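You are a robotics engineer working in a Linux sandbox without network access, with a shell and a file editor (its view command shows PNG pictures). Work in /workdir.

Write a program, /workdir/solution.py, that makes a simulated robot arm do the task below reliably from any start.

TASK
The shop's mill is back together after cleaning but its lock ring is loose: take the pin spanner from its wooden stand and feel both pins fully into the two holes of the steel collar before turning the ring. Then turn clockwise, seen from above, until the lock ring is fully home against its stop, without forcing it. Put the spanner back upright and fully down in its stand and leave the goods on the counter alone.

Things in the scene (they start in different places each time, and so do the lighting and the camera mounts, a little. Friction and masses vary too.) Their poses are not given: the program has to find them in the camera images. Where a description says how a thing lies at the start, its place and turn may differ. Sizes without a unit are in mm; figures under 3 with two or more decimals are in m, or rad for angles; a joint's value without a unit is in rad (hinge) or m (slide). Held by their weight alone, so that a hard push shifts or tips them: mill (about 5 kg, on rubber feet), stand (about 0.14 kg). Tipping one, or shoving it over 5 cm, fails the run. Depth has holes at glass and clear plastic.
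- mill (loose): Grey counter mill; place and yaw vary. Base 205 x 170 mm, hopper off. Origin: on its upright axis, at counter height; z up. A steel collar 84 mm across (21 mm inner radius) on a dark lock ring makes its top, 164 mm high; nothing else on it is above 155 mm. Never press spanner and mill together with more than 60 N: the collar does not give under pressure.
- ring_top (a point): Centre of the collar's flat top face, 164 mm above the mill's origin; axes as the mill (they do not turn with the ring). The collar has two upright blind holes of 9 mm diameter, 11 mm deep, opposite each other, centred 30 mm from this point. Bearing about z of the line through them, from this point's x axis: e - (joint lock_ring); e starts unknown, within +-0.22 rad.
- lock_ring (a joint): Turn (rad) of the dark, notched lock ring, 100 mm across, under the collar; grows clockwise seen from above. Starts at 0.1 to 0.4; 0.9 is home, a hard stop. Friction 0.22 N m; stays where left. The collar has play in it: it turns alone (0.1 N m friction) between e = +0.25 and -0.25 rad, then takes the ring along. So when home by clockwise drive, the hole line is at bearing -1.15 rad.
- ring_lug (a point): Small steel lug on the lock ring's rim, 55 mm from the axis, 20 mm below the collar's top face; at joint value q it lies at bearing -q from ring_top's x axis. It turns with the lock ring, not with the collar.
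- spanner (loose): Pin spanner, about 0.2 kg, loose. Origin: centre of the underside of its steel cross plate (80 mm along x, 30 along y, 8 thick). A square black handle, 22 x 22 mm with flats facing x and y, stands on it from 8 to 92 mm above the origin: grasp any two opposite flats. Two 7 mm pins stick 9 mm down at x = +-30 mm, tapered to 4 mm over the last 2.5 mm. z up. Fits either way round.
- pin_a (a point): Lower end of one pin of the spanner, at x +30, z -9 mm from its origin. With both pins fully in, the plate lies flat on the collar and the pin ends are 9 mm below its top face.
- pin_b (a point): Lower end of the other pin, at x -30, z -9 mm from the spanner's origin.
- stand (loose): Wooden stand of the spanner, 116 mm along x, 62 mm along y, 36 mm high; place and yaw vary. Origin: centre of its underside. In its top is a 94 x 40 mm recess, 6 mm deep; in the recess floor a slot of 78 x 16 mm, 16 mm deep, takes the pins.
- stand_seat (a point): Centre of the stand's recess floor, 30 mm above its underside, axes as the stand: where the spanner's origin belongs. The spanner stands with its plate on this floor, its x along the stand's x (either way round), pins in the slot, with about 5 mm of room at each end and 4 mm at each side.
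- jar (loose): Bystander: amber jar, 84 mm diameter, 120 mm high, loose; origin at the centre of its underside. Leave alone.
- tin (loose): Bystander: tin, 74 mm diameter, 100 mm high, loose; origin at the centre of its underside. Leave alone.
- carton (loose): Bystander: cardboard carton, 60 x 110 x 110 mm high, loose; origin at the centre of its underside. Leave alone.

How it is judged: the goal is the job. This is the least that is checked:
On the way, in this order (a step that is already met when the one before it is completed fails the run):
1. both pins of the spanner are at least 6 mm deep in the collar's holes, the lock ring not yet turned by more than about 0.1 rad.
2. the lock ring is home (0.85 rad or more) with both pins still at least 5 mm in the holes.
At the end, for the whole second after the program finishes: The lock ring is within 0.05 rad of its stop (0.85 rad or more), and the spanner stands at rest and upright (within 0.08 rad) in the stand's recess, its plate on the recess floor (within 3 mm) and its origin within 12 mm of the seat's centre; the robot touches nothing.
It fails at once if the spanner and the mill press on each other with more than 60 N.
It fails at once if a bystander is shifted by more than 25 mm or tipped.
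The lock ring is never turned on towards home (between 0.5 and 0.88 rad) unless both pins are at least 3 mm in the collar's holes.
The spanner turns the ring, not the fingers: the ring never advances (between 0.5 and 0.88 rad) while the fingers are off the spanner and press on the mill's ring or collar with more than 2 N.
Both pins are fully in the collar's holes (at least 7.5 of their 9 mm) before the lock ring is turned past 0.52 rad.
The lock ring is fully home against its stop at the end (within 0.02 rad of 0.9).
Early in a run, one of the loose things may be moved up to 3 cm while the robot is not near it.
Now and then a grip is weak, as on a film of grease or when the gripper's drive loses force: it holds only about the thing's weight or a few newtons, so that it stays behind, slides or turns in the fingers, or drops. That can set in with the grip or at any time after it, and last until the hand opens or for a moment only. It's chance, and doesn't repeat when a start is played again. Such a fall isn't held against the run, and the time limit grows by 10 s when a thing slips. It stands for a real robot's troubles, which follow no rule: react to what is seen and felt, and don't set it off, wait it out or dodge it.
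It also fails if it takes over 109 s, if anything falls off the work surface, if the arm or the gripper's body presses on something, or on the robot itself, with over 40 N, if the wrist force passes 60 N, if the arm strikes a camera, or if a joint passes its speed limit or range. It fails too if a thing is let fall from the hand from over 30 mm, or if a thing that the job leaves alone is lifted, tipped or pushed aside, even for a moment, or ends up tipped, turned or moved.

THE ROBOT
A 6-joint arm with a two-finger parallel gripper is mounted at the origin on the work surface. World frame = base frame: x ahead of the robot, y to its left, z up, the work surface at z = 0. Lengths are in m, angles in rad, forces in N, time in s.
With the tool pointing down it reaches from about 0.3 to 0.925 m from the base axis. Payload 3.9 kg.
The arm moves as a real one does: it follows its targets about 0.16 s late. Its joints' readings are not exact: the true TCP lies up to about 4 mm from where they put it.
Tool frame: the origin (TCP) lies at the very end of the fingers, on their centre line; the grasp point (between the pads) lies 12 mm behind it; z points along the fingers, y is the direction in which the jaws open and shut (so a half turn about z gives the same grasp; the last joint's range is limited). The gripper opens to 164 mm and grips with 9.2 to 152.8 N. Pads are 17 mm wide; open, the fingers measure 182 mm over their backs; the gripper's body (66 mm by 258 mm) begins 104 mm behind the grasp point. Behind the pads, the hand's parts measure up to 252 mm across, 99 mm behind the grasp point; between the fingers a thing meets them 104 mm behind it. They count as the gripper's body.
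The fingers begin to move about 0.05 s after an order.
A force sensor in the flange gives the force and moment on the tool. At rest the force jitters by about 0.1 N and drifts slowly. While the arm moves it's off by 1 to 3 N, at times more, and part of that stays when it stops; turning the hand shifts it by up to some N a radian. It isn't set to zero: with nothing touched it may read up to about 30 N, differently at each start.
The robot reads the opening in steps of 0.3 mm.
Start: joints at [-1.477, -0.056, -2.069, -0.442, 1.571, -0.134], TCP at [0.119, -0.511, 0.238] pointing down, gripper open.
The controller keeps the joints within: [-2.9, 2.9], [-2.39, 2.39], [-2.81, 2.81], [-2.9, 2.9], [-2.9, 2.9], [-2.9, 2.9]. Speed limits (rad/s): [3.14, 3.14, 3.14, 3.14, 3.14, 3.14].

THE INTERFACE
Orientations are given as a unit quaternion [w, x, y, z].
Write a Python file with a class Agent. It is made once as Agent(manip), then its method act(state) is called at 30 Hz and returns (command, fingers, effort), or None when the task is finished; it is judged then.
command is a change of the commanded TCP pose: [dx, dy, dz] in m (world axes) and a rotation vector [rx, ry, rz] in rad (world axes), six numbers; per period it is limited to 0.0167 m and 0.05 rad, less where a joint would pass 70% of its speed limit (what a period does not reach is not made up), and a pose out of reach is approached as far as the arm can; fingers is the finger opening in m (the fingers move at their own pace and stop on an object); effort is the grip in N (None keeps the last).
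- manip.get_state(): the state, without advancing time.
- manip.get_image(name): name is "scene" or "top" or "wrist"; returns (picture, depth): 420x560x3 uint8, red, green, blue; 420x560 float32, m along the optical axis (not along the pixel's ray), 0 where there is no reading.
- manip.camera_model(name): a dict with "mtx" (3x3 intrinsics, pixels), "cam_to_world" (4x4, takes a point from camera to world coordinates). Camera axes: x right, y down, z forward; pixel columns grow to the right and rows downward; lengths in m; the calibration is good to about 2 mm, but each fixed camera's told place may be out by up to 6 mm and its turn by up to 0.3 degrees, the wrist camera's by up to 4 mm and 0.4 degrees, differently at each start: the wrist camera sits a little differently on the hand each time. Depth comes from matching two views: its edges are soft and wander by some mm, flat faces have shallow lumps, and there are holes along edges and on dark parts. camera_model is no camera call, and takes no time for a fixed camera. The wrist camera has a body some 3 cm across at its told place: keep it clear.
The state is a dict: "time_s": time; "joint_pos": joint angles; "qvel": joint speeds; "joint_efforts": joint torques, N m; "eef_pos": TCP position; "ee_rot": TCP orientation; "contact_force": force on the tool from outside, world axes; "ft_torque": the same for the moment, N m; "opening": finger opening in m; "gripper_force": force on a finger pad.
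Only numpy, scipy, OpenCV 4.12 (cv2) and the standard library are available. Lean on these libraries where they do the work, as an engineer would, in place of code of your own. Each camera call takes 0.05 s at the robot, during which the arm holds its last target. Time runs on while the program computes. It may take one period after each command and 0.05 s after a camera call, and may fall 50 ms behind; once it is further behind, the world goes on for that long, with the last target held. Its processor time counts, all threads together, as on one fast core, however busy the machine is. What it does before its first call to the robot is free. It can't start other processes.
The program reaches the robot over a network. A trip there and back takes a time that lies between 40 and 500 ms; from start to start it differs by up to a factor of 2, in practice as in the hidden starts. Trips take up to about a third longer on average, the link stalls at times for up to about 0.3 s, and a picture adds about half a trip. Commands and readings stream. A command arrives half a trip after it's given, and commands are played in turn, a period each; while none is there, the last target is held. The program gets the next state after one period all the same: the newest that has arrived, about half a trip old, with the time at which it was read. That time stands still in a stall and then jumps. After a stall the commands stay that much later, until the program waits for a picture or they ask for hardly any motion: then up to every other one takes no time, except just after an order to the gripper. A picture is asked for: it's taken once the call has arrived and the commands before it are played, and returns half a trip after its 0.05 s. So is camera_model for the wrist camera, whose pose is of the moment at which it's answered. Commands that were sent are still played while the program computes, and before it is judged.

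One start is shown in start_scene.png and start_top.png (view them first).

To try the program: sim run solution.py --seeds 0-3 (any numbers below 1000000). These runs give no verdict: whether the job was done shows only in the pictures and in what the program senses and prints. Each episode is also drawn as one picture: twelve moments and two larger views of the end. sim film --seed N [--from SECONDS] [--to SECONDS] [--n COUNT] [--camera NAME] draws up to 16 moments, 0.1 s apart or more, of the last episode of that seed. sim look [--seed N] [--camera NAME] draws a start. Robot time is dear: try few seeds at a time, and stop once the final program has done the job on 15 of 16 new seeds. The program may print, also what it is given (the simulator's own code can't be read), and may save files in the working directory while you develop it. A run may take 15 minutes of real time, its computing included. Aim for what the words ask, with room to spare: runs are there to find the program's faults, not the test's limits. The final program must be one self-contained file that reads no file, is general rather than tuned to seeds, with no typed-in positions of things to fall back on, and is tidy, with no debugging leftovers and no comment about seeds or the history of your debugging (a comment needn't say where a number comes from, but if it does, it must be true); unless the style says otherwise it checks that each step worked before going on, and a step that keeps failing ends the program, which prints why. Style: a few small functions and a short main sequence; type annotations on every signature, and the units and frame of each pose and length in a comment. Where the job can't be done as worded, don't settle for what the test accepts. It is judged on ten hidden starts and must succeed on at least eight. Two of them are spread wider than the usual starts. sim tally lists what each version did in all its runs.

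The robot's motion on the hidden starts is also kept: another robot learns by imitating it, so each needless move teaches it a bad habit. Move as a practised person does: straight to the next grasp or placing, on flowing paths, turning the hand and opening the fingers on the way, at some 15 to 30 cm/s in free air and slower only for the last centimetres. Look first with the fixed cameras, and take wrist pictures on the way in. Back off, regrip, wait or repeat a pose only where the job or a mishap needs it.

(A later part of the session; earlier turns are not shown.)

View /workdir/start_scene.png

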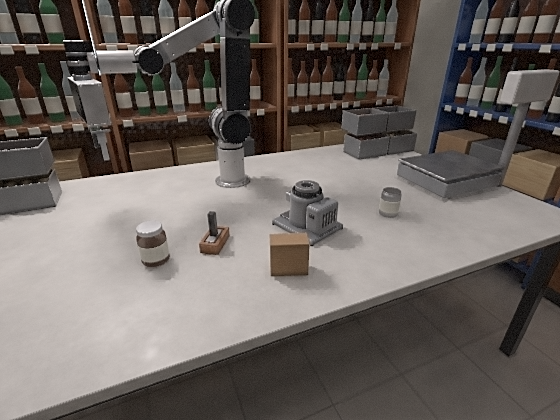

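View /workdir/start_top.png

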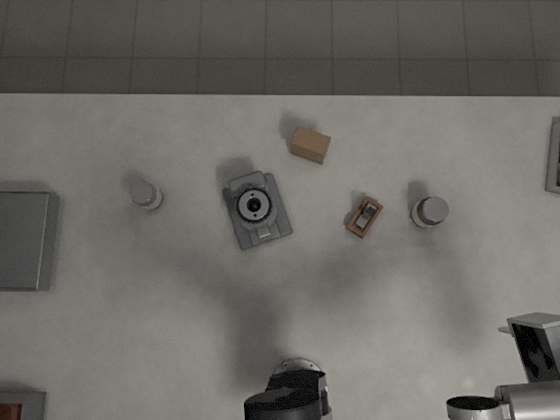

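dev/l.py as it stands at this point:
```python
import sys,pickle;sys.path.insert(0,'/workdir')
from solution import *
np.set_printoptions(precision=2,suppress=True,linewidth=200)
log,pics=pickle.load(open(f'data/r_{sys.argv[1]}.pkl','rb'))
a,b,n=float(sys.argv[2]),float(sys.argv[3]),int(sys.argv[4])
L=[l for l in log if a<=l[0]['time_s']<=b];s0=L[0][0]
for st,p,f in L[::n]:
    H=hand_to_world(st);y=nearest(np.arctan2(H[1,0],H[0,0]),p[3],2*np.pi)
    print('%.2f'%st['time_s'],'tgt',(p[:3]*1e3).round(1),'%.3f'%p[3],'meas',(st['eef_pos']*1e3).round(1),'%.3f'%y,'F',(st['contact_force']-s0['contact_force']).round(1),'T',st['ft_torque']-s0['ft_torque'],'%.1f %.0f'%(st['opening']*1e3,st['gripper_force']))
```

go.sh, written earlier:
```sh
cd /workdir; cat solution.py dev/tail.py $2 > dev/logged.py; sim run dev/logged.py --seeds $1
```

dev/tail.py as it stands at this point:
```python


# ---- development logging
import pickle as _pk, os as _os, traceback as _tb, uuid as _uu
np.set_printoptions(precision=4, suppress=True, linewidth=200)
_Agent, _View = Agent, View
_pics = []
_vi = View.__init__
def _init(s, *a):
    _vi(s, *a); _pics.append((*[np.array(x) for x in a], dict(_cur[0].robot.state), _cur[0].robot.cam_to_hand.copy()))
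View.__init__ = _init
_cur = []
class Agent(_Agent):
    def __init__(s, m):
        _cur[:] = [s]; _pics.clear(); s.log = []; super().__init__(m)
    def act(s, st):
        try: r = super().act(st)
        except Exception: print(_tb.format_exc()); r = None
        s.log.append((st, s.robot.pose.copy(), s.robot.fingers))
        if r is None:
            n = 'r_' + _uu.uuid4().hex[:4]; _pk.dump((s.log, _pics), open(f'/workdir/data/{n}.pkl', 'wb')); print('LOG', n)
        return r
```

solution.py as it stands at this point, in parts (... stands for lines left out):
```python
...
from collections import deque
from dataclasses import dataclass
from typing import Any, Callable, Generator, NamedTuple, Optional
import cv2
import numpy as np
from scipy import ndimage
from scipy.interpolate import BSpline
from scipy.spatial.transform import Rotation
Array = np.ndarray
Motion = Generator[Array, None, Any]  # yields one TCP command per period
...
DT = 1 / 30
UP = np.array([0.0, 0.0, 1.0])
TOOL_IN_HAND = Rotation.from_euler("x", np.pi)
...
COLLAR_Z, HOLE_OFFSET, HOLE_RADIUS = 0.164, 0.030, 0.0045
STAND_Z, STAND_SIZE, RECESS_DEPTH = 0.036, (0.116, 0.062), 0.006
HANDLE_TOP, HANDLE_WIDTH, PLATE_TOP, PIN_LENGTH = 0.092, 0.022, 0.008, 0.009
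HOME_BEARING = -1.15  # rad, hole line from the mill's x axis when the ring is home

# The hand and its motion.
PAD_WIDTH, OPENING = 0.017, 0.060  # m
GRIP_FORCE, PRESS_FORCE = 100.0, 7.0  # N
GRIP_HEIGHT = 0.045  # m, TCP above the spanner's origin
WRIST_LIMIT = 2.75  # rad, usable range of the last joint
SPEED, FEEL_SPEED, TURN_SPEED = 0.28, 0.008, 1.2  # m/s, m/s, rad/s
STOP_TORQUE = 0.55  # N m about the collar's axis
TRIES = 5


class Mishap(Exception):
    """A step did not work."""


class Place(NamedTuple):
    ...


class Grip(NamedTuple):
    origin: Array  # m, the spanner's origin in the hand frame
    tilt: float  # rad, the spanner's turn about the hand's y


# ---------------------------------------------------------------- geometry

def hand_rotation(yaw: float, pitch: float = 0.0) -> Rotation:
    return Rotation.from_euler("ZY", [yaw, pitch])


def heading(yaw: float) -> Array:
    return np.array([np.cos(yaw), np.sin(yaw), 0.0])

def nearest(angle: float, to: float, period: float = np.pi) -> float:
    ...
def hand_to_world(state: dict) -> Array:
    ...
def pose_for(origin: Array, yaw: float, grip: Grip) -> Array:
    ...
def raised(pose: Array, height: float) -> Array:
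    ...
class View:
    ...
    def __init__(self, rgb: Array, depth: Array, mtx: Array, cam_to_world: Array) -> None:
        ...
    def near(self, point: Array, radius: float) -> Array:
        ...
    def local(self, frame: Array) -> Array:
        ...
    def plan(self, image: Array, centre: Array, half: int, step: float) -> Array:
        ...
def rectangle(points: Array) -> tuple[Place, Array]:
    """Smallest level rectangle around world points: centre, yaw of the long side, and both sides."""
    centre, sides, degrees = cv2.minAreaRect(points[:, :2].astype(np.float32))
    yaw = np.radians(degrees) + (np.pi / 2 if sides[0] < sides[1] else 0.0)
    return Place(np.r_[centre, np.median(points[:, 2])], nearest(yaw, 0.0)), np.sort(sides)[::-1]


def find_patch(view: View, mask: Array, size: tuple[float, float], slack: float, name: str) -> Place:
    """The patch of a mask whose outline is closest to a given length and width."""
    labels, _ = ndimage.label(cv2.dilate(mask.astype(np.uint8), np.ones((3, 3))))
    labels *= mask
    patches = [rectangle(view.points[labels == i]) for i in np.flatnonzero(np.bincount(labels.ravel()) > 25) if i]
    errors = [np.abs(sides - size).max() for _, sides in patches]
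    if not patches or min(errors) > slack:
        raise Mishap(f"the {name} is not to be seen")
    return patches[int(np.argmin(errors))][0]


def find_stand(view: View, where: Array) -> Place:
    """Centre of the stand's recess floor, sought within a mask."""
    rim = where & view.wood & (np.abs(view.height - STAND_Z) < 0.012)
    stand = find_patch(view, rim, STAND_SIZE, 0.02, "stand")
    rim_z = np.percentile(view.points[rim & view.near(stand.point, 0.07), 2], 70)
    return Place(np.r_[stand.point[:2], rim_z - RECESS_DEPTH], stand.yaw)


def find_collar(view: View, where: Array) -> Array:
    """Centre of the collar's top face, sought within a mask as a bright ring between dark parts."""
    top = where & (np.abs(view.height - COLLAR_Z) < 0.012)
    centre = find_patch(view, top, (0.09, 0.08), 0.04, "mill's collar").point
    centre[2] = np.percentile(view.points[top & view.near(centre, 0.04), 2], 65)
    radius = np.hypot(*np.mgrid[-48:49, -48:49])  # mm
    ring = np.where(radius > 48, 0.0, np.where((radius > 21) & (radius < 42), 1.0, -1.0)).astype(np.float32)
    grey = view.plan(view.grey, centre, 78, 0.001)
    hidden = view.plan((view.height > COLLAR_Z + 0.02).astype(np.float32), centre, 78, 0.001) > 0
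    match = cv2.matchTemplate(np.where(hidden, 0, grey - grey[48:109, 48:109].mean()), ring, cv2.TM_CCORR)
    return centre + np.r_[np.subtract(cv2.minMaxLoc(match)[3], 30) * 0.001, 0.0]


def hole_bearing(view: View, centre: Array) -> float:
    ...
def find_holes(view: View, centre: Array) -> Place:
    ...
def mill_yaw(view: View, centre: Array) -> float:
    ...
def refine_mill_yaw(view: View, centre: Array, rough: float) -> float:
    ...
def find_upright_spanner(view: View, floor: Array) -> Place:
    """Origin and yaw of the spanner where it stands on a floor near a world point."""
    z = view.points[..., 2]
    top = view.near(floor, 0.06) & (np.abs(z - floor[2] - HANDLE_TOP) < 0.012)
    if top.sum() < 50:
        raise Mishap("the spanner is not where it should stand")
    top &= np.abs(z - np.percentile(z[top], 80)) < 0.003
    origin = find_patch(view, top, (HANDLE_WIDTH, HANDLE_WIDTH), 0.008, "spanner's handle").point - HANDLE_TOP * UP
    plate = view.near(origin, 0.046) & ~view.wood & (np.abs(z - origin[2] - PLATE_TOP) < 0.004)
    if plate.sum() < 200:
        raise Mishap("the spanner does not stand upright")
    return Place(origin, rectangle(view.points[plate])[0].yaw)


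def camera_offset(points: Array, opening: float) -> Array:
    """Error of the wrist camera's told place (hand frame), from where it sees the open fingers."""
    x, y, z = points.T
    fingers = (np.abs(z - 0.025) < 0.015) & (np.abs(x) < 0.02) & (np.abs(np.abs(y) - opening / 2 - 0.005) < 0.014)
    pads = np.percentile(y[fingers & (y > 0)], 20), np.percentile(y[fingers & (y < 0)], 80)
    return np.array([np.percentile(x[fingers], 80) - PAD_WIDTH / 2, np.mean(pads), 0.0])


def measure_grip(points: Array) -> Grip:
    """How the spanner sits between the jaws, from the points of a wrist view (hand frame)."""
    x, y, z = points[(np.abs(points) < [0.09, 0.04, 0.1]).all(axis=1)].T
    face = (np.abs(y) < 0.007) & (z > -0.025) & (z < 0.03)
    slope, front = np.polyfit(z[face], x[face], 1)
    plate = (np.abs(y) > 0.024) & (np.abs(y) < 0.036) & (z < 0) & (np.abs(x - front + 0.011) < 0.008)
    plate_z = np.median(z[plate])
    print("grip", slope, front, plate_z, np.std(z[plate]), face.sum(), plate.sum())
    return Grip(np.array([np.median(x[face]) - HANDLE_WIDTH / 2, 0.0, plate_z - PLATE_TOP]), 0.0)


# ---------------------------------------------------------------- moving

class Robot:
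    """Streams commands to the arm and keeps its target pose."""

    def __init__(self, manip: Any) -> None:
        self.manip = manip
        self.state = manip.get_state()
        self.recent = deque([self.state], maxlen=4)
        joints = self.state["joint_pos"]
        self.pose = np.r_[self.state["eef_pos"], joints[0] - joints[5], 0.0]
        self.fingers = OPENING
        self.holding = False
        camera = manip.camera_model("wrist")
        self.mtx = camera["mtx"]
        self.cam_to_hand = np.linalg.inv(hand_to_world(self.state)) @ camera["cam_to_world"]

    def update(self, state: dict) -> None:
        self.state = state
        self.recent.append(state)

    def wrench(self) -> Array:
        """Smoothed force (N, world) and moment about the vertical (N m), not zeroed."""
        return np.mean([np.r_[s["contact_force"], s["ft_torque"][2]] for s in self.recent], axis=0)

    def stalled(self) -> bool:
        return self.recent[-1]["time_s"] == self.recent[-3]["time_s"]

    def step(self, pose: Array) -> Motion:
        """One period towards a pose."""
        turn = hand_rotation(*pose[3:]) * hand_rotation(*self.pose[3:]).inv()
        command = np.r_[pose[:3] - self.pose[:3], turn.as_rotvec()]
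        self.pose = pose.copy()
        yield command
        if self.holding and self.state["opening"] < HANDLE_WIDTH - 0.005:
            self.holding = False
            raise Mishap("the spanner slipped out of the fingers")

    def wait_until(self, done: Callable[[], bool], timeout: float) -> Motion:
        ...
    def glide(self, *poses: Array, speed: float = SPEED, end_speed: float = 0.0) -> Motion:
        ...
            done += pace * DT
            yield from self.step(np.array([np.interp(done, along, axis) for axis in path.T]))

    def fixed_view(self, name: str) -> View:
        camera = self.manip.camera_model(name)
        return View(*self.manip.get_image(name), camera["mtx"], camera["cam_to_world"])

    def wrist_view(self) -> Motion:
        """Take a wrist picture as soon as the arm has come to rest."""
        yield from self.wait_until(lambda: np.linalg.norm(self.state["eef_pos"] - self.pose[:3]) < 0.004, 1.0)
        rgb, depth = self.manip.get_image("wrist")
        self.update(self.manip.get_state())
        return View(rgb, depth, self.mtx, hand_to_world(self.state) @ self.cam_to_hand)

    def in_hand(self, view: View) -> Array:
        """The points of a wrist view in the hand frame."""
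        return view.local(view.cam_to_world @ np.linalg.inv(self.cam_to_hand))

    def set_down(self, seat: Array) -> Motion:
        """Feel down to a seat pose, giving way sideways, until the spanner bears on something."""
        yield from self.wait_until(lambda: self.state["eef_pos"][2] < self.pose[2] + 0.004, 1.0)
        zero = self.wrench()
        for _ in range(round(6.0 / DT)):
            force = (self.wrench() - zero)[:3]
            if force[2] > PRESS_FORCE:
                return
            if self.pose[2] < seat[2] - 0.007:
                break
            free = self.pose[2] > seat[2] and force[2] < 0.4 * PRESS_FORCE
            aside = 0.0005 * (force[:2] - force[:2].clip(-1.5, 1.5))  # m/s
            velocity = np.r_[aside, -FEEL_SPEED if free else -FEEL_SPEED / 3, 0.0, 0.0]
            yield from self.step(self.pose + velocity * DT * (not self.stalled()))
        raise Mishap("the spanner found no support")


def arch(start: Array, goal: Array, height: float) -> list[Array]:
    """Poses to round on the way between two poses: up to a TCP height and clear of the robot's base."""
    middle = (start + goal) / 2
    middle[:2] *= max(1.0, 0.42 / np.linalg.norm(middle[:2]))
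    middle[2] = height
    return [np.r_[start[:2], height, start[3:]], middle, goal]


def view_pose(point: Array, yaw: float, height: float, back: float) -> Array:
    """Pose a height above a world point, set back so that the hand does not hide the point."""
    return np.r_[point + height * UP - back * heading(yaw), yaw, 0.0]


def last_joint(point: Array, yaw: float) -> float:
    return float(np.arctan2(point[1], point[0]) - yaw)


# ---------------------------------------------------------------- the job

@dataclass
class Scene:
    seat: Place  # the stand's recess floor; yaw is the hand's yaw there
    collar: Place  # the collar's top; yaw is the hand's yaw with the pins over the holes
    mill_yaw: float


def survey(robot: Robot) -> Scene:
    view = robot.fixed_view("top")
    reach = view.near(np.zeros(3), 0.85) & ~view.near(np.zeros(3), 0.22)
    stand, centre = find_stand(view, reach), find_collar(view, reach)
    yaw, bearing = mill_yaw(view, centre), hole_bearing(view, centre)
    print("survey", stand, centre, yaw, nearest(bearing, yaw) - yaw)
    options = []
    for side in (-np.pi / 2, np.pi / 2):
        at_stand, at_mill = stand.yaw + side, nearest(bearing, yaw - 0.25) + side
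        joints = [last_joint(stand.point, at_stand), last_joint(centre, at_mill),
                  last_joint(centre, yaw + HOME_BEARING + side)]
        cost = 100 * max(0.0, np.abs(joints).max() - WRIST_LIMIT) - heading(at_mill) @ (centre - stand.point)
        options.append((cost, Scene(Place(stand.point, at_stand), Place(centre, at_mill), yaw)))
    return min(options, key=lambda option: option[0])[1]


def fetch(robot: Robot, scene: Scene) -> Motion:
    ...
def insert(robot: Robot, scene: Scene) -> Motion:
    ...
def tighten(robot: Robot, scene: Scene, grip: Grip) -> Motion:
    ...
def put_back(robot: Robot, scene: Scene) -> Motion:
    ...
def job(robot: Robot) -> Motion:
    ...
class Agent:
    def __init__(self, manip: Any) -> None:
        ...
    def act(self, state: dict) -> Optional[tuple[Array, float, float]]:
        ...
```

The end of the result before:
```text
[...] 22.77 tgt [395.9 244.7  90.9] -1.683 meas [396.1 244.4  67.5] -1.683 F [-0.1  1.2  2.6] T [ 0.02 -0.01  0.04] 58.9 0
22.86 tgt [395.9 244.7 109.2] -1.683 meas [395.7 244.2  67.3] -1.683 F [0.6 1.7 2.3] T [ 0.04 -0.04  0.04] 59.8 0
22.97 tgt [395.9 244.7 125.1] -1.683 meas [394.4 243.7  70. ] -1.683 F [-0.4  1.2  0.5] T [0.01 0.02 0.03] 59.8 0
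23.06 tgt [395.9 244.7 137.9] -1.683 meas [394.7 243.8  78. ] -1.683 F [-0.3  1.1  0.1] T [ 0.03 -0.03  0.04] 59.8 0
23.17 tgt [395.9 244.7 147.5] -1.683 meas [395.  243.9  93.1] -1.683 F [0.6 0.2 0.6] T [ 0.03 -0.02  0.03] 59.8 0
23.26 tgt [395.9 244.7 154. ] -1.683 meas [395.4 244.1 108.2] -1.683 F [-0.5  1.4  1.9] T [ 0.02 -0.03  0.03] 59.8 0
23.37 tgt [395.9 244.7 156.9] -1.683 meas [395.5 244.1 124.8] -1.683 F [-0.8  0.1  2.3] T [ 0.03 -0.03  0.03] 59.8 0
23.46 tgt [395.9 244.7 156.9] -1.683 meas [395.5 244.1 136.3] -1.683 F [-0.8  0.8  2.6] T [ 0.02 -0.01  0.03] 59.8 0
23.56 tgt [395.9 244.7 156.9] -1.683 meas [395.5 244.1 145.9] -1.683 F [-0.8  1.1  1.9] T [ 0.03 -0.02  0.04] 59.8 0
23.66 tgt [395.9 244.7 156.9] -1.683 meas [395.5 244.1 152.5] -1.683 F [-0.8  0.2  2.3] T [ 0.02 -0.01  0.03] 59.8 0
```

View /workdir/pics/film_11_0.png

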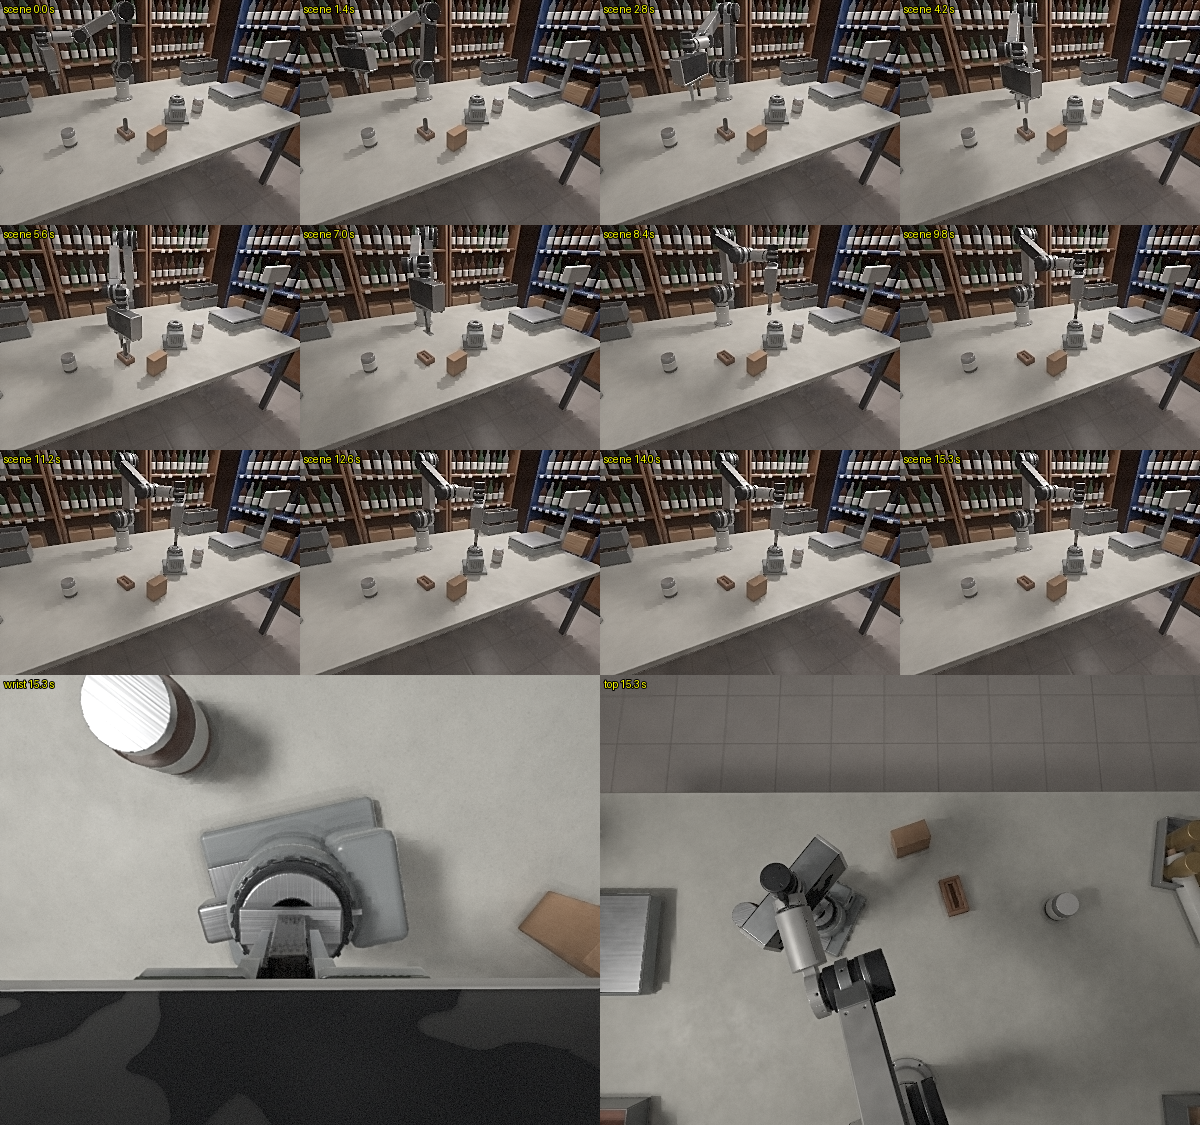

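```bash
cd /workdir; python3 dev/l.py 5e50 4.8 9.6 3 | cut -c1-200; cat > dev/p.py <<'E'
import sys,pickle;sys.path.insert(0,'/workdir')
from solution import *
rows=[]
for n in sys.argv[1:]:
    log,pics=pickle.load(open(f'data/r_{n}.pkl','rb'))
    ims=[cv2.resize(p[0][50:280,140:420,::-1],None,fx=1.25,fy=1.25,interpolation=cv2.INTER_CUBIC) for p in pics[1:]]
    ims+=[ims[0]*0]*(-len(ims)%5)
    rows+=[np.hstack(ims[i:i+5]) for i in range(0,len(ims),5)]
cv2.imwrite('pics/a.png',np.vstack(rows))
E
python3 dev/p.py 5e50 681f 2f6b
```

View /workdir/pics/a.png

```text
4.83 tgt [ 568.5 -145.8  118.2] 1.873 meas [ 575.4 -153.1  169. ] 1.941 F [0. 0. 0.] T [0. 0. 0.] 59.8 0
4.92 tgt [ 568.5 -145.8  102.9] 1.873 meas [ 572.6 -149.9  157.6] 1.908 F [-0.4  1.3  1.2] T [ 0.08  0.05 -0.02] 59.8 0
5.03 tgt [ 568.5 -145.8   90.6] 1.873 meas [ 570.4 -147.4  138.9] 1.884 F [ 0.   0.3 -0.9] T [ 0.04  0.03 -0.01] 59.8 0
5.12 tgt [ 568.5 -145.8   81.5] 1.873 meas [ 569.5 -146.7  122.7] 1.877 F [-2.5  0.3 -2.4] T [ 0.02  0.03 -0.  ] 59.8 0
5.22 tgt [ 568.5 -145.8   75.6] 1.873 meas [ 569.2 -146.5  107.7] 1.875 F [ 0.6 -0.4 -0.9] T [ 0.02  0.01 -0.  ] 59.8 0
5.32 tgt [ 568.5 -145.8   73.4] 1.873 meas [ 569.1 -146.4   96. ] 1.874 F [-0.3  0.4 -2.8] T [ 0.02  0.02 -0.01] 59.8 0
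5.42 tgt [ 568.5 -145.8   73.4] 1.873 meas [ 569.  -146.4   85.3] 1.874 F [-1.   0.2 -1.6] T [-0.02  0.03 -0.  ] 59.8 0
5.53 tgt [ 568.5 -145.8   73.4] 1.873 meas [ 568.8 -146.3   78.1] 1.874 F [-0.4  0.  -1.4] T [-0.01  0.03  0.  ] 59.8 0
5.62 tgt [ 568.5 -145.8   73.4] 1.873 meas [ 568.7 -146.2   75.3] 1.873 F [-1.2  0.9 -1.2] T [ 0.01  0.03 -0.  ] 59.8 0
5.73 tgt [ 568.5 -145.8   73.4] 1.873 meas [ 568.8 -146.3   74.4] 1.873 F [-0.2  0.1 -0.1] T [-0.    0.03 -0.01] 48.4 0
5.83 tgt [ 568.5 -145.8   73.4] 1.873 meas [ 568.8 -146.3   74.2] 1.873 F [-0.6  0.5 -0.9] T [ 0.01  0.02 -0.01] 34.0 0
5.93 tgt [ 568.5 -145.8   74.1] 1.873 meas [ 568.8 -146.3   74.2] 1.873 F [-0.6  0.7  1.3] T [ 0.02  0.25 -0.01] 21.6 100
6.03 tgt [ 568.5 -145.8   80.1] 1.873 meas [ 568.8 -146.3   74.2] 1.873 F [-1.1  0.6  1.3] T [ 0.04  0.31 -0.01] 21.6 100
6.13 tgt [ 568.4 -145.6   92.1] 1.873 meas [ 568.8 -146.3   74.2] 1.873 F [-1.7  0.6  2.4] T [ 0.06  0.4  -0.  ] 21.6 100
6.22 tgt [ 568.3 -145.   110.1] 1.871 meas [ 568.1 -146.    74.3] 1.873 F [-0.4 -0.7 -4.3] T [-0.03 -0.06 -0.01] 21.6 100
6.32 tgt [ 567.9 -143.3  134. ] 1.867 meas [ 566.6 -145.4   77.4] 1.873 F [-1.9  0.2 -5. ] T [ 0.04  0.08 -0.01] 21.6 100
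6.43 tgt [ 567.  -140.   161.8] 1.858 meas [ 567.2 -145.5   90.4] 1.873 F [-1.1  0.2 -5.6] T [-0.01 -0.03 -0.01] 21.6 100
6.53 tgt [ 565.7 -134.6  189.2] 1.845 meas [ 567.3 -145.   107.4] 1.871 F [-2.1 -1.  -5.1] T [-0.03 -0.   -0.  ] 21.6 100
6.63 tgt [ 563.7 -126.4  215.9] 1.823 meas [ 567.2 -143.5  130. ] 1.866 F [-0.9  0.1 -4.9] T [-0.05 -0.   -0.01] 21.6 100
6.73 tgt [ 560.6 -114.   240.8] 1.791 meas [ 566.8 -140.5  156.4] 1.858 F [-1.  -1.1 -3.5] T [-0.07 -0.02 -0.  ] 21.6 100
6.83 tgt [556.  -95.8 261.4] 1.744 meas [ 565.9 -135.9  181.2] 1.846 F [ 1.  -0.8 -3.4] T [-0.09 -0.02 -0.01] 21.6 100
6.93 tgt [550.  -71.6 273.6] 1.682 meas [ 563.9 -127.5  210.1] 1.824 F [-0.7 -0.4 -2.2] T [-0.14 -0.01 -0.  ] 21.6 100
7.03 tgt [543.2 -44.6 276.1] 1.612 meas [ 561.3 -116.6  233. ] 1.796 F [-0.5 -2.2 -2.7] T [-0.21 -0.01 -0.01] 21.6 100
7.12 tgt [536.5 -17.5 276.1] 1.542 meas [557.2 -99.6 254.3] 1.752 F [-1.8 -0.5  0.2] T [-0.2   0.   -0.01] 21.6 100
7.23 tgt [529.7   9.7 276.1] 1.472 meas [551.3 -75.1 269.1] 1.689 F [-1.9  2.  -3.7] T [-0.06  0.12 -0.01] 21.6 100
7.33 tgt [522.9  36.9 276.1] 1.402 meas [545.6 -49.5 275.3] 1.623 F [-0.9 -0.4 -2.4] T [-0.06  0.04  0.  ] 21.9 34
7.43 tgt [516.1  64.  276.1] 1.332 meas [538.6 -22.5 276.5] 1.554 F [-2.3  1.3 -3.1] T [-0.06  0.07 -0.  ] 21.9 33
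7.53 tgt [509.3  91.2 276.1] 1.262 meas [532.3   2.3 276.7] 1.490 F [-1.9  1.5 -3.5] T [-0.06  0.08 -0.02] 21.9 33
7.62 tgt [502.6 118.1 276.1] 1.193 meas [525.6  29.5 276.8] 1.421 F [-3.6  1.2 -5.1] T [-0.05  0.09 -0.02] 21.9 33
7.73 tgt [496.5 142.5 276.1] 1.130 meas [518.2  58.9 276.8] 1.345 F [-3.7  2.7 -3. ] T [-0.03  0.12 -0.01] 21.9 33
7.83 tgt [491.2 163.9 276.1] 1.075 meas [512.   83.8 276.8] 1.280 F [-2.9  2.8 -4.3] T [-0.03  0.14 -0.01] 21.9 33
7.92 tgt [486.6 182.3 276.1] 1.027 meas [505.3 110.4 276.8] 1.212 F [-4.2  3.8 -2. ] T [-0.02  0.16 -0.02] 21.9 33
8.03 tgt [482.7 197.7 276.1] 0.987 meas [498.5 137.  276.8] 1.143 F [-3.5  1.6 -4.1] T [ 0.04  0.11 -0.01] 21.9 33
8.12 tgt [479.6 210.1 276.1] 0.955 meas [492.6 157.  276.4] 1.092 F [-5.5  3.1 -2.9] T [ 0.06  0.23 -0.04] 21.9 33
8.23 tgt [477.3 219.5 276.1] 0.931 meas [487.  177.5 276.1] 1.038 F [-4.4  2.6 -2.3] T [ 0.02  0.22 -0.03] 21.9 33
8.33 tgt [475.8 225.7 276.1] 0.915 meas [482.8 193.4 276. ] 0.997 F [-4.1  1.  -2.5] T [ 0.04  0.23 -0.02] 21.9 33
8.42 tgt [475.  228.6 276.1] 0.908 meas [479.9 204.3 275.9] 0.969 F [-5.1  2.8 -2.8] T [ 0.05  0.23 -0.02] 21.9 33
8.53 tgt [475.  228.6 276.1] 0.908 meas [476.9 216.1 275.9] 0.938 F [-4.3  4.5 -4.1] T [ 0.08  0.2  -0.02] 21.9 33
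8.62 tgt [475.  228.6 276.1] 0.908 meas [475.3 222.5 275.9] 0.922 F [-4.9  2.1 -4.3] T [ 0.06  0.25 -0.02] 21.9 33
8.98 tgt [476.1 229.6 274.7] 0.908 meas [474.9 228.  276.4] 0.908 F [-4.7  2.5 -3.1] T [-0.06  0.21 -0.01] 21.9 33
9.09 tgt [480.3 233.1 268.8] 0.911 meas [475.  228.1 276.4] 0.907 F [-5.   2.6 -3.3] T [-0.05  0.22 -0.01] 21.9 33
9.18 tgt [486.9 238.7 257.8] 0.916 meas [475.2 228.2 276.4] 0.908 F [-5.1  2.1 -2.8] T [-0.09  0.26 -0.  ] 21.9 33
9.28 tgt [492.4 243.4 245. ] 0.919 meas [476.7 229.5 274.8] 0.909 F [-5.1  2.  -2.1] T [-0.11  0.31 -0.02] 21.9 33
9.38 tgt [495.4 245.9 234. ] 0.922 meas [481.1 233.  270. ] 0.911 F [-5.2  2.3 -1.8] T [-0.1   0.29 -0.01] 21.9 33
9.45 tgt [496.6 246.9 225.7] 0.922 meas [485.2 236.2 264.2] 0.914 F [-4.2  2.9 -1.2] T [-0.04  0.21 -0.02] 21.9 33
9.58 tgt [496.9 247.1 220.5] 0.923 meas [492.  242.1 248.4] 0.919 F [-3.7  3.2 -3.1] T [ 0.01  0.17 -0.02] 21.9 33
```

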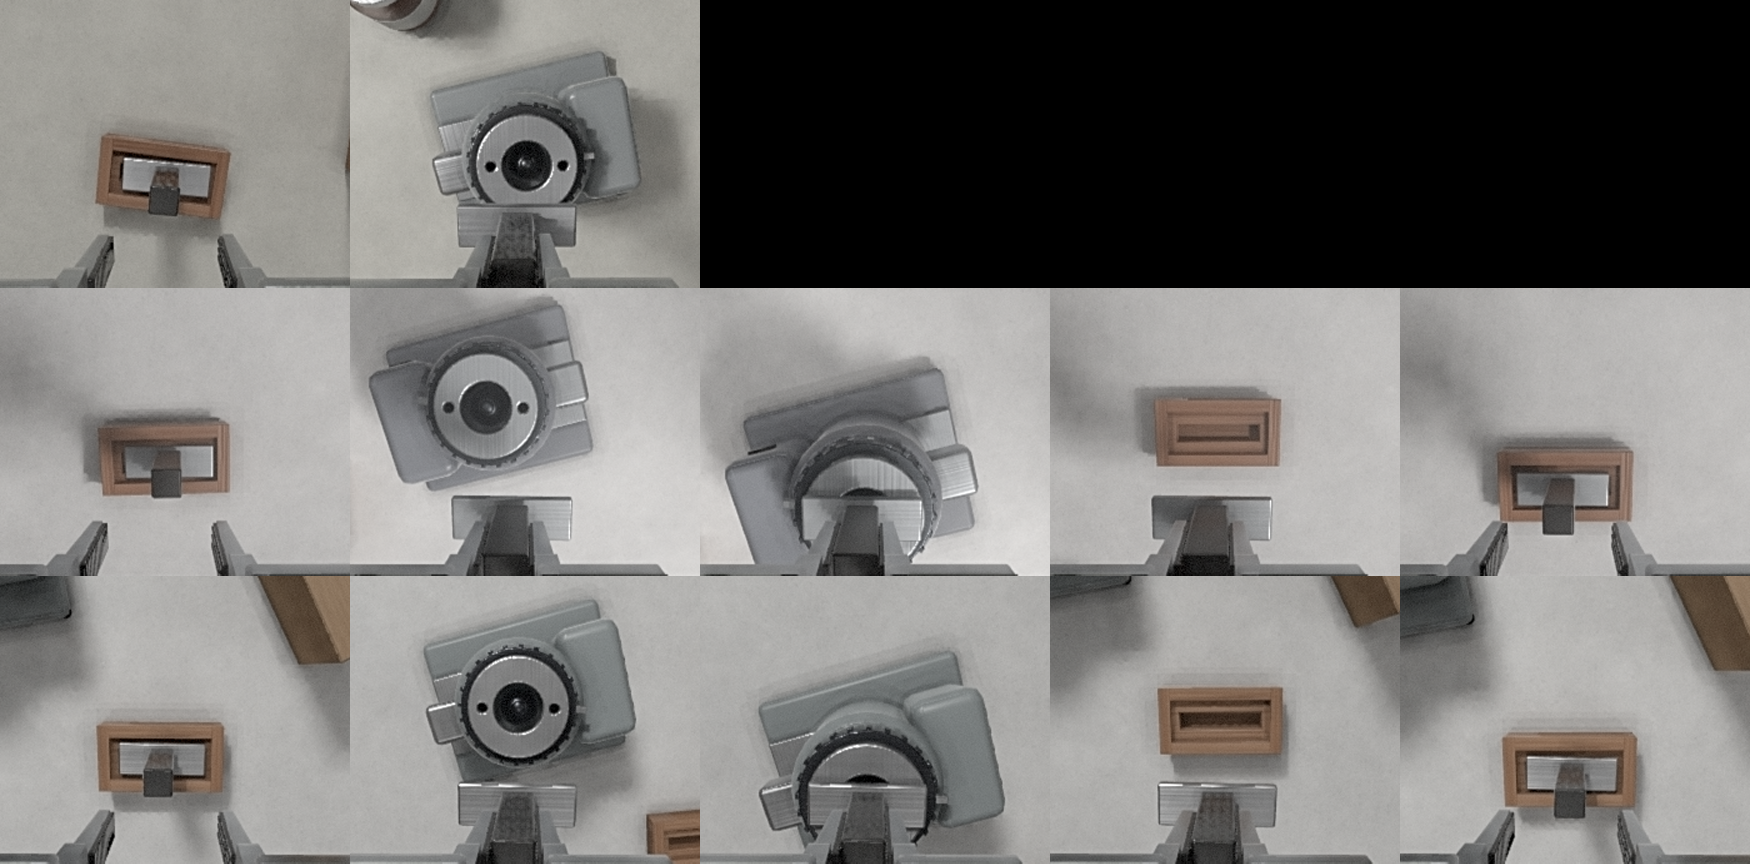

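```bash
cd /workdir; python3 - <<'E'
s=open('solution.py').read()
def cut(a,b,new):
    global s
    i=s.index(a);j=s.index(b,i) if b else len(s);s=s[:i]+new+s[j:]
s=s.replace('GRIP_FORCE, PRESS_FORCE = 100.0, 7.0','GRIP_FORCE, PRESS_FORCE = 100.0, 4.5').replace('STOP_TORQUE = 0.55  # N m about the collar\'s axis\n','STOP_TORQUE = 0.2  # N m, rise over the ring\'s friction that marks its stop\n')
s=s.replace('''def find_patch(''','''def plateau(z: Array) -> float:
    """Height of the highest flat face among some heights."""
    return float(np.median(z[z > np.percentile(z, 90) - 0.003]))


def find_patch(''')
s=s.replace("np.percentile(view.points[rim & view.near(stand.point, 0.07), 2], 70)","plateau(view.points[rim & view.near(stand.point, 0.07), 2])")
s=s.replace("np.percentile(view.points[top & view.near(centre, 0.04), 2], 65)","plateau(view.points[top & view.near(centre, 0.04), 2])")
s=s.replace("np.percentile(z[top], 80)) < 0.003","plateau(z[top])) < 0.003")
cut('def measure_grip','# ---------------------------------------------------------------- moving','''def measure_grip(points: Array) -> Grip:
    """How the spanner sits between the jaws, from the points of a wrist view (hand frame)."""
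    x, y, z = points[(np.abs(points) < [0.05, 0.036, 0.1]).all(axis=1)].T
    wings = (np.abs(y) > 0.024) & (z < -0.005)
    if wings.sum() < 100:
        raise Mishap("the spanner's plate is not to be seen in the hand")
    plate_z = np.percentile(z[wings], 60)
    face = (np.abs(y) < 0.007) & (z > plate_z + 0.01) & (z < plate_z + 0.07)
    if face.sum() < 100:
        raise Mishap("the spanner's handle is not to be seen in the hand")
    slope = np.polyfit(z[face], x[face], 1)[0]
    tilt = float(np.arctan(slope)) if abs(slope) > 0.05 else 0.0
    axis_x = np.median(x[face] - np.tan(tilt) * (z[face] - plate_z)) - HANDLE_WIDTH / 2 / np.cos(tilt)
    top = np.array([axis_x, 0.0, np.median(z[wings & (np.abs(x - axis_x) < 0.008)])])
    print("grip", slope, top)
    return Grip(top - hand_rotation(0.0, tilt).apply(PLATE_TOP * UP), tilt)


def gap_under_plate(points: Array, grip: Grip) -> float:
    """Height of the held spanner's plate over the collar, from a wrist view's points (hand frame)."""
    x, y, z = hand_rotation(0.0, -grip.tilt).apply(points - grip.origin).T
    collar = (np.abs(x - 0.031) < 0.006) & (np.abs(y) < 0.015) & (np.abs(z) < 0.02)
    return float(-np.median(z[collar])) if collar.sum() > 50 else np.inf


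''')
cut('        camera = manip.camera_model("wrist")','    def update','''        camera = manip.camera_model("wrist")
        self.mtx = camera["mtx"]
        self.cam_to_hand = np.linalg.inv(hand_to_world(self.state)) @ camera["cam_to_world"]
        view = View(*manip.get_image("wrist"), self.mtx, camera["cam_to_world"])
        self.cam_to_hand[:3, 3] -= camera_offset(self.in_hand(view), self.state["opening"])

''')
s=s.replace('''    def step(self''','''    def grip_is_firm(self) -> bool:
        return self.state["gripper_force"] > 0.7 * GRIP_FORCE and abs(self.state["opening"] - HANDLE_WIDTH) < 0.0007

    def step(self''')
cut('    def wrist_view','    def in_hand','''    def wrist_view(self) -> Motion:
        """Take a wrist picture as soon as the arm has come to rest."""
        yield from self.arrive(0.004)
        rgb, depth = self.manip.get_image("wrist")
        self.update(self.manip.get_state())
        return View(rgb, depth, self.mtx, hand_to_world(self.state) @ self.cam_to_hand)

    def arrive(self, within: float) -> Motion:
        yield from self.wait_until(lambda: np.linalg.norm(self.state["eef_pos"] - self.pose[:3]) < within, 1.0)

    def look_from(self, *poses: Array) -> Motion:
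        """Glide to a pose in free air, take a wrist picture and reset the target to the arm's reading."""
        yield from self.glide(*poses)
        view = yield from self.wrist_view()
        if np.abs(self.state["qvel"]).max() < 0.02:
            self.pose[:3] = self.state["eef_pos"]
        return view

    def close(self) -> Motion:
        """Close the fingers on the spanner's handle."""
        yield from self.arrive(0.012)
        self.fingers = 0.0
        yield from self.wait_until(self.grip_is_firm, 1.2)
        self.holding = abs(self.state["opening"] - HANDLE_WIDTH) < 0.003
        if not self.holding:
            raise Mishap("the fingers did not close on the handle's flats")

    def release(self) -> Motion:
        self.holding, self.fingers = False, OPENING
        if not (yield from self.wait_until(lambda: self.state["opening"] > HANDLE_WIDTH + 0.004, 1.5)):
            raise Mishap("the fingers did not open")

''')
cut('    def set_down','def arch','''    def set_down(self, seat: Array) -> Motion:
        """Feel down to a seat pose, giving way sideways, until the spanner bears on something."""
        start, zero = self.pose[2], self.wrench()
        for period in range(round(6.0 / DT)):
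            if period < 20 and self.state["eef_pos"][2] > start:
                zero = self.wrench()
            force = (self.wrench() - zero)[:3]
            if force[2] > PRESS_FORCE or self.pose[2] < seat[2] - 0.004:
                break
            sink = FEEL_SPEED if self.pose[2] > seat[2] + 0.0005 else FEEL_SPEED / 3
            aside = 0.0005 * (force[:2] - force[:2].clip(-1.5, 1.5))  # m/s
            yield from self.step(self.pose + np.r_[aside, -sink, 0.0, 0.0] * DT * (not self.stalled()))
        yield from self.step(raised(self.pose, max(0.0, self.state["eef_pos"][2] - 0.0005 - self.pose[2])))


''')
cut('def arch','def view_pose','''def way_to(start: Array, goal: Array) -> list[Array]:
    """Poses to round between two poses: straight up, over the things and clear of the robot's base."""
    height = max(TRAVEL_Z, start[2], goal[2])
    if np.linalg.norm(goal[:2] - start[:2]) < 0.08:
        return [np.r_[start[:2], max(start[2], goal[2]), start[3:]], goal]
    middle = (start + goal) / 2
    middle[:2] *= max(1.0, 0.42 / np.linalg.norm(middle[:2]))
    middle[2] = height
    if start[2] > height - 0.01:
        return [middle, goal]
    return [np.r_[start[:2], max(height, start[2] + 0.08), start[3:]], middle, goal]


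''')
s=s.replace("WRIST_LIMIT =","TRAVEL_Z = 0.27  # m, TCP height at which the held spanner clears the mill\nWRIST_LIMIT =")
cut('@dataclass','def survey','''@dataclass
class Scene:
    """What is known so far. The yaw of each place is the hand's yaw when it holds the spanner there."""
    seat: Place  # the stand's recess floor
    collar: Place  # the collar's top
    mill_yaw: float  # rad, world
    spanner: Place  # where the spanner last stood
    ring_home: bool = False


''')
s=s.replace("options.append((cost, Scene(Place(stand.point, at_stand), Place(centre, at_mill), yaw)))","seat = Place(stand.point, at_stand)\n        options.append((cost, Scene(seat, Place(centre, at_mill), yaw, spanner=seat)))")
cut('def fetch','class Agent','''def facing(thing: Place, hand_yaw: float) -> Place:
    """A thing's place with the hand's yaw that puts the jaws along the thing, close to a given yaw."""
    return Place(thing.point, nearest(thing.yaw + np.pi / 2, hand_yaw))


def pick_up(robot: Robot, scene: Scene) -> Motion:
    """Look at the spanner from above and take it by the handle."""
    robot.fingers = OPENING
    view = yield from robot.look_from(*way_to(robot.pose, view_pose(*scene.spanner, 0.15, 0.01))[-2:])
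    scene.spanner = facing(find_upright_spanner(view, scene.spanner.point), scene.spanner.yaw)
    grasp = pose_for(*scene.spanner, USUAL_GRIP)
    yield from robot.glide(raised(grasp, 0.08), raised(grasp, 0.05), grasp)
    yield from robot.close()


def insert(robot: Robot, scene: Scene) -> Motion:
    """Carry the spanner to the mill and feel its pins into the holes."""
    view = yield from robot.look_from(*way_to(robot.pose, view_pose(*scene.collar, 0.115, 0.045)))
    grip = measure_grip(robot.in_hand(view))
    holes = find_holes(view, find_collar(view, view.near(scene.collar.point, 0.11)))
    scene.mill_yaw = refine_mill_yaw(view, holes.point, scene.mill_yaw)
    scene.collar = facing(holes, scene.collar.yaw)
    print("insert", scene.collar, scene.mill_yaw)
    seat = pose_for(*scene.collar, grip)
    yield from robot.glide(raised(seat, 0.035), raised(seat, PIN_LENGTH + 0.002), end_speed=FEEL_SPEED)
    yield from robot.set_down(seat)
    print("down", robot.state["eef_pos"] - seat[:3])


def check_seated(robot: Robot, scene: Scene) -> Motion:
    """Make sure that the plate lies on the collar; returns the grip."""
    points = robot.in_hand((yield from robot.wrist_view()))
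    grip = measure_grip(points)
    print("gap", gap_under_plate(points, grip))
    if gap_under_plate(points, grip) > 0.0012:
        raise Mishap("the pins are not fully in the holes")
    scene.spanner = scene.collar
    return grip


def turn(robot: Robot, scene: Scene, grip: Grip) -> Motion:
    """Turn clockwise, slowing before the stop; returns whether the stop was felt with a firm grip."""
    yaw, rate, zero, friction = robot.pose[3], 0.0, robot.wrench(), 0.2  # rad, rad/s, N and N m, N m
    home = nearest(scene.mill_yaw + HOME_BEARING + np.pi / 2, yaw - 0.6)
    axis = robot.pose[:3] + hand_rotation(*robot.pose[3:]).apply(grip.origin)
    while robot.grip_is_firm() and (load := robot.wrench() - zero)[3] < friction + STOP_TORQUE:
        if yaw < home - 0.25:
            raise Mishap("the ring's stop was not felt")
        if yaw > home + 0.01:
            friction = np.clip(load[3], friction, 0.5)
        rate = min(rate + 2.0 * DT, np.clip(3.0 * (yaw - home + 0.01), 0.05, 0.7))
        yaw -= rate * DT * (not robot.stalled())
        axis[:2] += 0.0005 * DT * (load[:2] - load[:2].clip(-3, 3))
        yield from robot.step(pose_for(axis, yaw, grip))
        scene.spanner = scene.collar = Place(scene.collar.point, yaw)
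    felt = robot.grip_is_firm() and yaw < home + 0.05
    print("turned", yaw - home, friction, felt)
    yield from robot.glide(pose_for(axis, yaw + 0.055, grip))
    return felt


def regrip(robot: Robot, grip: Grip) -> Motion:
    """Take a fresh hold on the spanner where it stands."""
    origin = robot.pose[:3] + hand_rotation(*robot.pose[3:]).apply(grip.origin)
    yield from robot.release()
    yield from robot.glide(pose_for(origin, robot.pose[3], USUAL_GRIP))
    yield from robot.close()


def tighten(robot: Robot, scene: Scene) -> Motion:
    """Turn the ring home with the pins fully in, taking a fresh hold if the grip gives."""
    for _ in range(TRIES):
        grip = yield from check_seated(robot, scene)
        slid = grip.tilt or np.linalg.norm(grip.origin - USUAL_GRIP.origin) > 0.01
        if not slid and robot.grip_is_firm() and (yield from turn(robot, scene, grip)):
            scene.ring_home = True
            return
        print("Taking a fresh hold on the spanner")
        yield from regrip(robot, grip)
    raise Mishap("the ring does not go home")


def put_back(robot: Robot, scene: Scene) -> Motion:
    """Carry the spanner to the stand, set it down, let go and check how it stands."""
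    view = yield from robot.look_from(*way_to(robot.pose, view_pose(*scene.seat, 0.18, 0.025)))
    grip = measure_grip(robot.in_hand(view))
    scene.seat = facing(find_stand(view, view.near(scene.seat.point, 0.13)), scene.seat.yaw)
    seat = pose_for(*scene.seat, grip)
    yield from robot.glide(raised(seat, 0.06), raised(seat, 0.03), raised(seat, RECESS_DEPTH + 0.002),
                           end_speed=FEEL_SPEED)
    yield from robot.set_down(seat)
    print("placed", robot.state["eef_pos"] - seat[:3])
    if robot.state["eef_pos"][2] > seat[2] + RECESS_DEPTH / 2:
        raise Mishap("the spanner did not go down into the recess")
    scene.spanner = scene.seat
    yield from robot.release()
    view = yield from robot.look_from(raised(robot.pose, 0.09))
    stand = find_stand(view, view.near(scene.seat.point, 0.13))
    error = find_upright_spanner(view, stand.point).point - stand.point
    print("final", error)
    if np.linalg.norm(error[:2]) > 0.01 or abs(error[2]) > 0.0025:
        raise Mishap("the spanner is not fully down in its stand")


def job(robot: Robot) -> Motion:
    scene = survey(robot)
    for _ in range(TRIES):
        try:
            if not robot.holding:
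                yield from pick_up(robot, scene)
            if not scene.ring_home:
                yield from insert(robot, scene)
                yield from tighten(robot, scene)
            yield from put_back(robot, scene)
            print("Done: the ring is home and the spanner is back in its stand")
            return
        except Mishap as mishap:
            print(f"At {robot.state['time_s']:.1f} s: {mishap}")
    raise Mishap(f"{TRIES} tries failed")


''')
s=s.replace('''

# ---------------------------------------------------------------- geometry''','''

USUAL_GRIP = Grip(-GRIP_HEIGHT * UP, 0.0)


# ---------------------------------------------------------------- geometry''')
s=s.replace("    x, y, z = hand_rotation(0.0, -grip.tilt).apply(points - grip.origin).T","    x, y, z = hand_rotation(0.0, -grip.tilt).apply(points - grip.origin).T")
open('solution.py','w').write(s)
t=open('dev/tail.py').read()
t=t.replace("_vi(s, *a); _pics.append((*[np.array(x) for x in a], dict(_cur[0].robot.state), _cur[0].robot.cam_to_hand.copy()))","_vi(s, *a)\n    if hasattr(_cur[0], 'robot'): _pics.append((*[np.array(x) for x in a], dict(_cur[0].robot.state), _cur[0].robot.cam_to_hand.copy()))")
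t=t.replace("            n = 'r_'","""            w = [(round(float(l[0]['time_s']), 1), round(l[0]['gripper_force'])) for l in s.log if l[2] == 0 and l[0]['opening'] < .0225 and l[0]['gripper_force'] < 70]
            if len(w) > 2: print('WEAK', len(w), w[:3], w[-1])
            n = 'r_'""")
open('dev/tail.py','w').write(t)
E
bash dev/go.sh 3-8
```

```text
seed 3: ran (23.63 s, 0.43 s of it while the program computed)
  peaks (forces smoothed over 0.04 s; joint_speed as a share of its limit): {'wrist_N': 13.58, 'joint_speed': 0.29}
  printed:
    survey Place(point=array([0.5607, 0.0898, 0.0397]), yaw=-0.4200769103369568) [ 0.41   -0.1333  0.1717] 0.07528339083958979 -0.3894426561985691
    grip 0.006879837422808199 [-0.0009  0.     -0.0368]
    holes 0.059609057909420504 0.8767397999763489 [0.0006 0.0005 0.    ]
    insert Place(point=array([ 0.4292, -0.1381,  0.1634]), yaw=-1.8782741080498804) 0.0767518062456022
    down [ 0.0004 -0.0004  0.0002]
    grip 0.011536247837852613 [-0.001   0.     -0.0368]
    gap -3.116465463717105e-05
    turned -0.06990871772169927 0.25996371546756136 True
    grip 0.0003551494251502415 [-0.0011  0.     -0.0368]
    placed [0.0007 0.     0.0005]
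    final [ 0.0007 -0.0011 -0.0001]
    Done: the ring is home and the spanner is back in its stand
    LOG r_ada0
seed 4: ran (25.11 s, 0.39 s of it while the program computed)
  peaks (forces smoothed over 0.04 s; joint_speed as a share of its limit): {'wrist_N': 14.1, 'joint_speed': 0.37}
  printed:
    survey Place(point=array([ 0.5115, -0.2492,  0.0322]), yaw=-0.3903624241582886) [0.5186 0.2253 0.1657] -0.3128421799476975 -0.6296356161292405
    grip -0.007223326491848645 [-0.0016  0.     -0.0366]
    holes 0.05980053038810427 0.8945063948631287 [ 0.0002 -0.0006  0.    ]
    insert Place(point=array([0.5392, 0.2209, 0.1581]), yaw=0.6482877526709343) -0.37331704455885906
    down [0.0005 0.0003 0.0004]
    grip -0.0037458869001360043 [-0.0017  0.     -0.0365]
    gap 0.0003770122987240103
    turned -0.0683505399101784 0.25770057954929865 True
    grip -0.007399482952627292 [-0.0016  0.     -0.0367]
    placed [ 0.0004 -0.0007  0.0005]
    final [ 0.0018  0.0001 -0.0001]
    Done: the ring is home and the spanner is back in its stand
    LOG r_27ed
seed 5: ran (25.83 s, 0.36 s of it while the program computed)
  peaks (forces smoothed over 0.04 s; joint_speed as a share of its limit): {'wrist_N': 15.82, 'joint_speed': 0.36}
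  printed:
    survey Place(point=array([0.3972, 0.2093, 0.027 ]), yaw=-0.5940696798882943) [ 0.3812 -0.2333  0.1611] -0.27381824944478694 -0.49412662143271824
    grip 0.007676340725566964 [-0.0006  0.     -0.0363]
    holes 0.05982660569417445 0.8802955150604248 [0.0005 0.0006 0.    ]
    insert Place(point=array([ 0.3552, -0.2209,  0.1588]), yaw=-2.335735257107662) -0.19671839428217677
    down [ 0.0004 -0.0004  0.0002]
    grip -0.0032014053415415663 [-0.0005  0.     -0.0362]
    gap 8.964380013440354e-05
    turned -0.0813832951217699 0.3825772237981971 True
    grip -0.015324946141190982 [-0.0005  0.     -0.0364]
    placed [0.0007 0.0004 0.001 ]
    final [-0.0002  0.0004  0.0002]
    Done: the ring is home and the spanner is back in its stand
    LOG r_d1a2
seed 6: ran (24.24 s, 0.4 s of it while the program computed)
  peaks (forces smoothed over 0.04 s; joint_speed as a share of its limit): {'wrist_N': 14.08, 'joint_speed': 0.42}
  printed:
    survey Place(point=array([ 0.487 , -0.197 ,  0.0313]), yaw=-0.15028031610040848) [0.4789 0.1807 0.1624] -0.036873141339992976 -0.6088986818979087
    grip -0.0010381701051672262 [-0.0012  0.     -0.0366]
    holes 0.05989167833755089 0.8878859281539917 [ 0.0001 -0.0005  0.    ]
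    insert Place(point=array([0.5034, 0.1829, 0.1625]), yaw=0.9167198674818628) -0.11175454226676645
    down [0.0007 0.0003 0.0006]
    grip 0.008001405588300925 [-0.0019  0.     -0.0365]
    gap 0.00011251946240111582
    turned -0.07786580044777602 0.2 True
    grip 0.005762239893769278 [-0.0013  0.     -0.0365]
    placed [ 0.0006 -0.0009  0.0011]
    final [ 0.0012 -0.0006  0.0003]
    Done: the ring is home and the spanner is back in its stand
    LOG r_9c8c
seed 7: ran (23.92 s, 0.33 s of it while the program computed)
  peaks (forces smoothed over 0.04 s; joint_speed as a share of its limit): {'wrist_N': 12.25, 'joint_speed': 0.3}
  printed:
    survey Place(point=array([0.5444, 0.1388, 0.0311]), yaw=0.383564206133157) [ 0.4173 -0.0685  0.164 ] -0.2735091274960624 -0.1977297705424066
    grip 0.006568142532374581 [-0.0005  0.     -0.0365]
    holes 0.05976689473473463 0.8628148436546326 [-0.0002 -0.0003  0.    ]
    insert Place(point=array([ 0.4035, -0.0726,  0.1615]), yaw=1.0894907975828092) -0.24816100421798984
    down [ 0.0003 -0.0003  0.0003]
    grip 0.007567367282453423 [-0.0003  0.     -0.0364]
    gap 7.322929040675524e-05
    turned -0.06911292331502293 0.22337723292479542 True
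    grip 0.0036649176818170158 [-0.0003  0.     -0.0364]
    placed [0.0009 0.0003 0.001 ]
    final [0.001  0.0012 0.0001]
    Done: the ring is home and the spanner is back in its stand
    LOG r_ee2d
seed 8: ran (25.02 s, 0.29 s of it while the program computed)
  peaks (forces smoothed over 0.04 s; joint_speed as a share of its limit): {'wrist_N': 17.44, 'joint_speed': 0.33}
  printed:
    survey Place(point=array([ 0.4338, -0.2375,  0.037 ]), yaw=-0.1992493238022952) [0.4445 0.2053 0.1694] 0.2561402261519272 -0.29104681119181386
    grip 0.005148418967352646 [-0.0008  0.     -0.0366]
    holes 0.059759436577753136 0.8939786553382874 [ 0.0004 -0.0001  0.    ]
    insert Place(point=array([0.4576, 0.2138, 0.164 ]), yaw=1.5315628370420966) 0.2544023134503627
    down [ 0.0004  0.0003 -0.0004]
    grip -0.0025827395434442294 [-0.001   0.     -0.0366]
    gap -0.00016662805119163626
    turned -0.07509696075776784 0.30411684905772696 True
    grip 0.010907137549464724 [-0.0004  0.     -0.0366]
    placed [ 0.0004 -0.0008 -0.0002]
    final [ 0.0001 -0.0017 -0.0006]
    Done: the ring is home and the spanner is back in its stand
    LOG r_5956
seed 3 drawn, picture: /workdir/pics/film_17_3.png
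seed 4 drawn, picture: /workdir/pics/film_17_4.png
seed 5 drawn, picture: /workdir/pics/film_17_5.png
seed 6 drawn, picture: /workdir/pics/film_17_6.png
seed 7 drawn, picture: /workdir/pics/film_17_7.png
seed 8 drawn, picture: /workdir/pics/film_17_8.png
6 run
```

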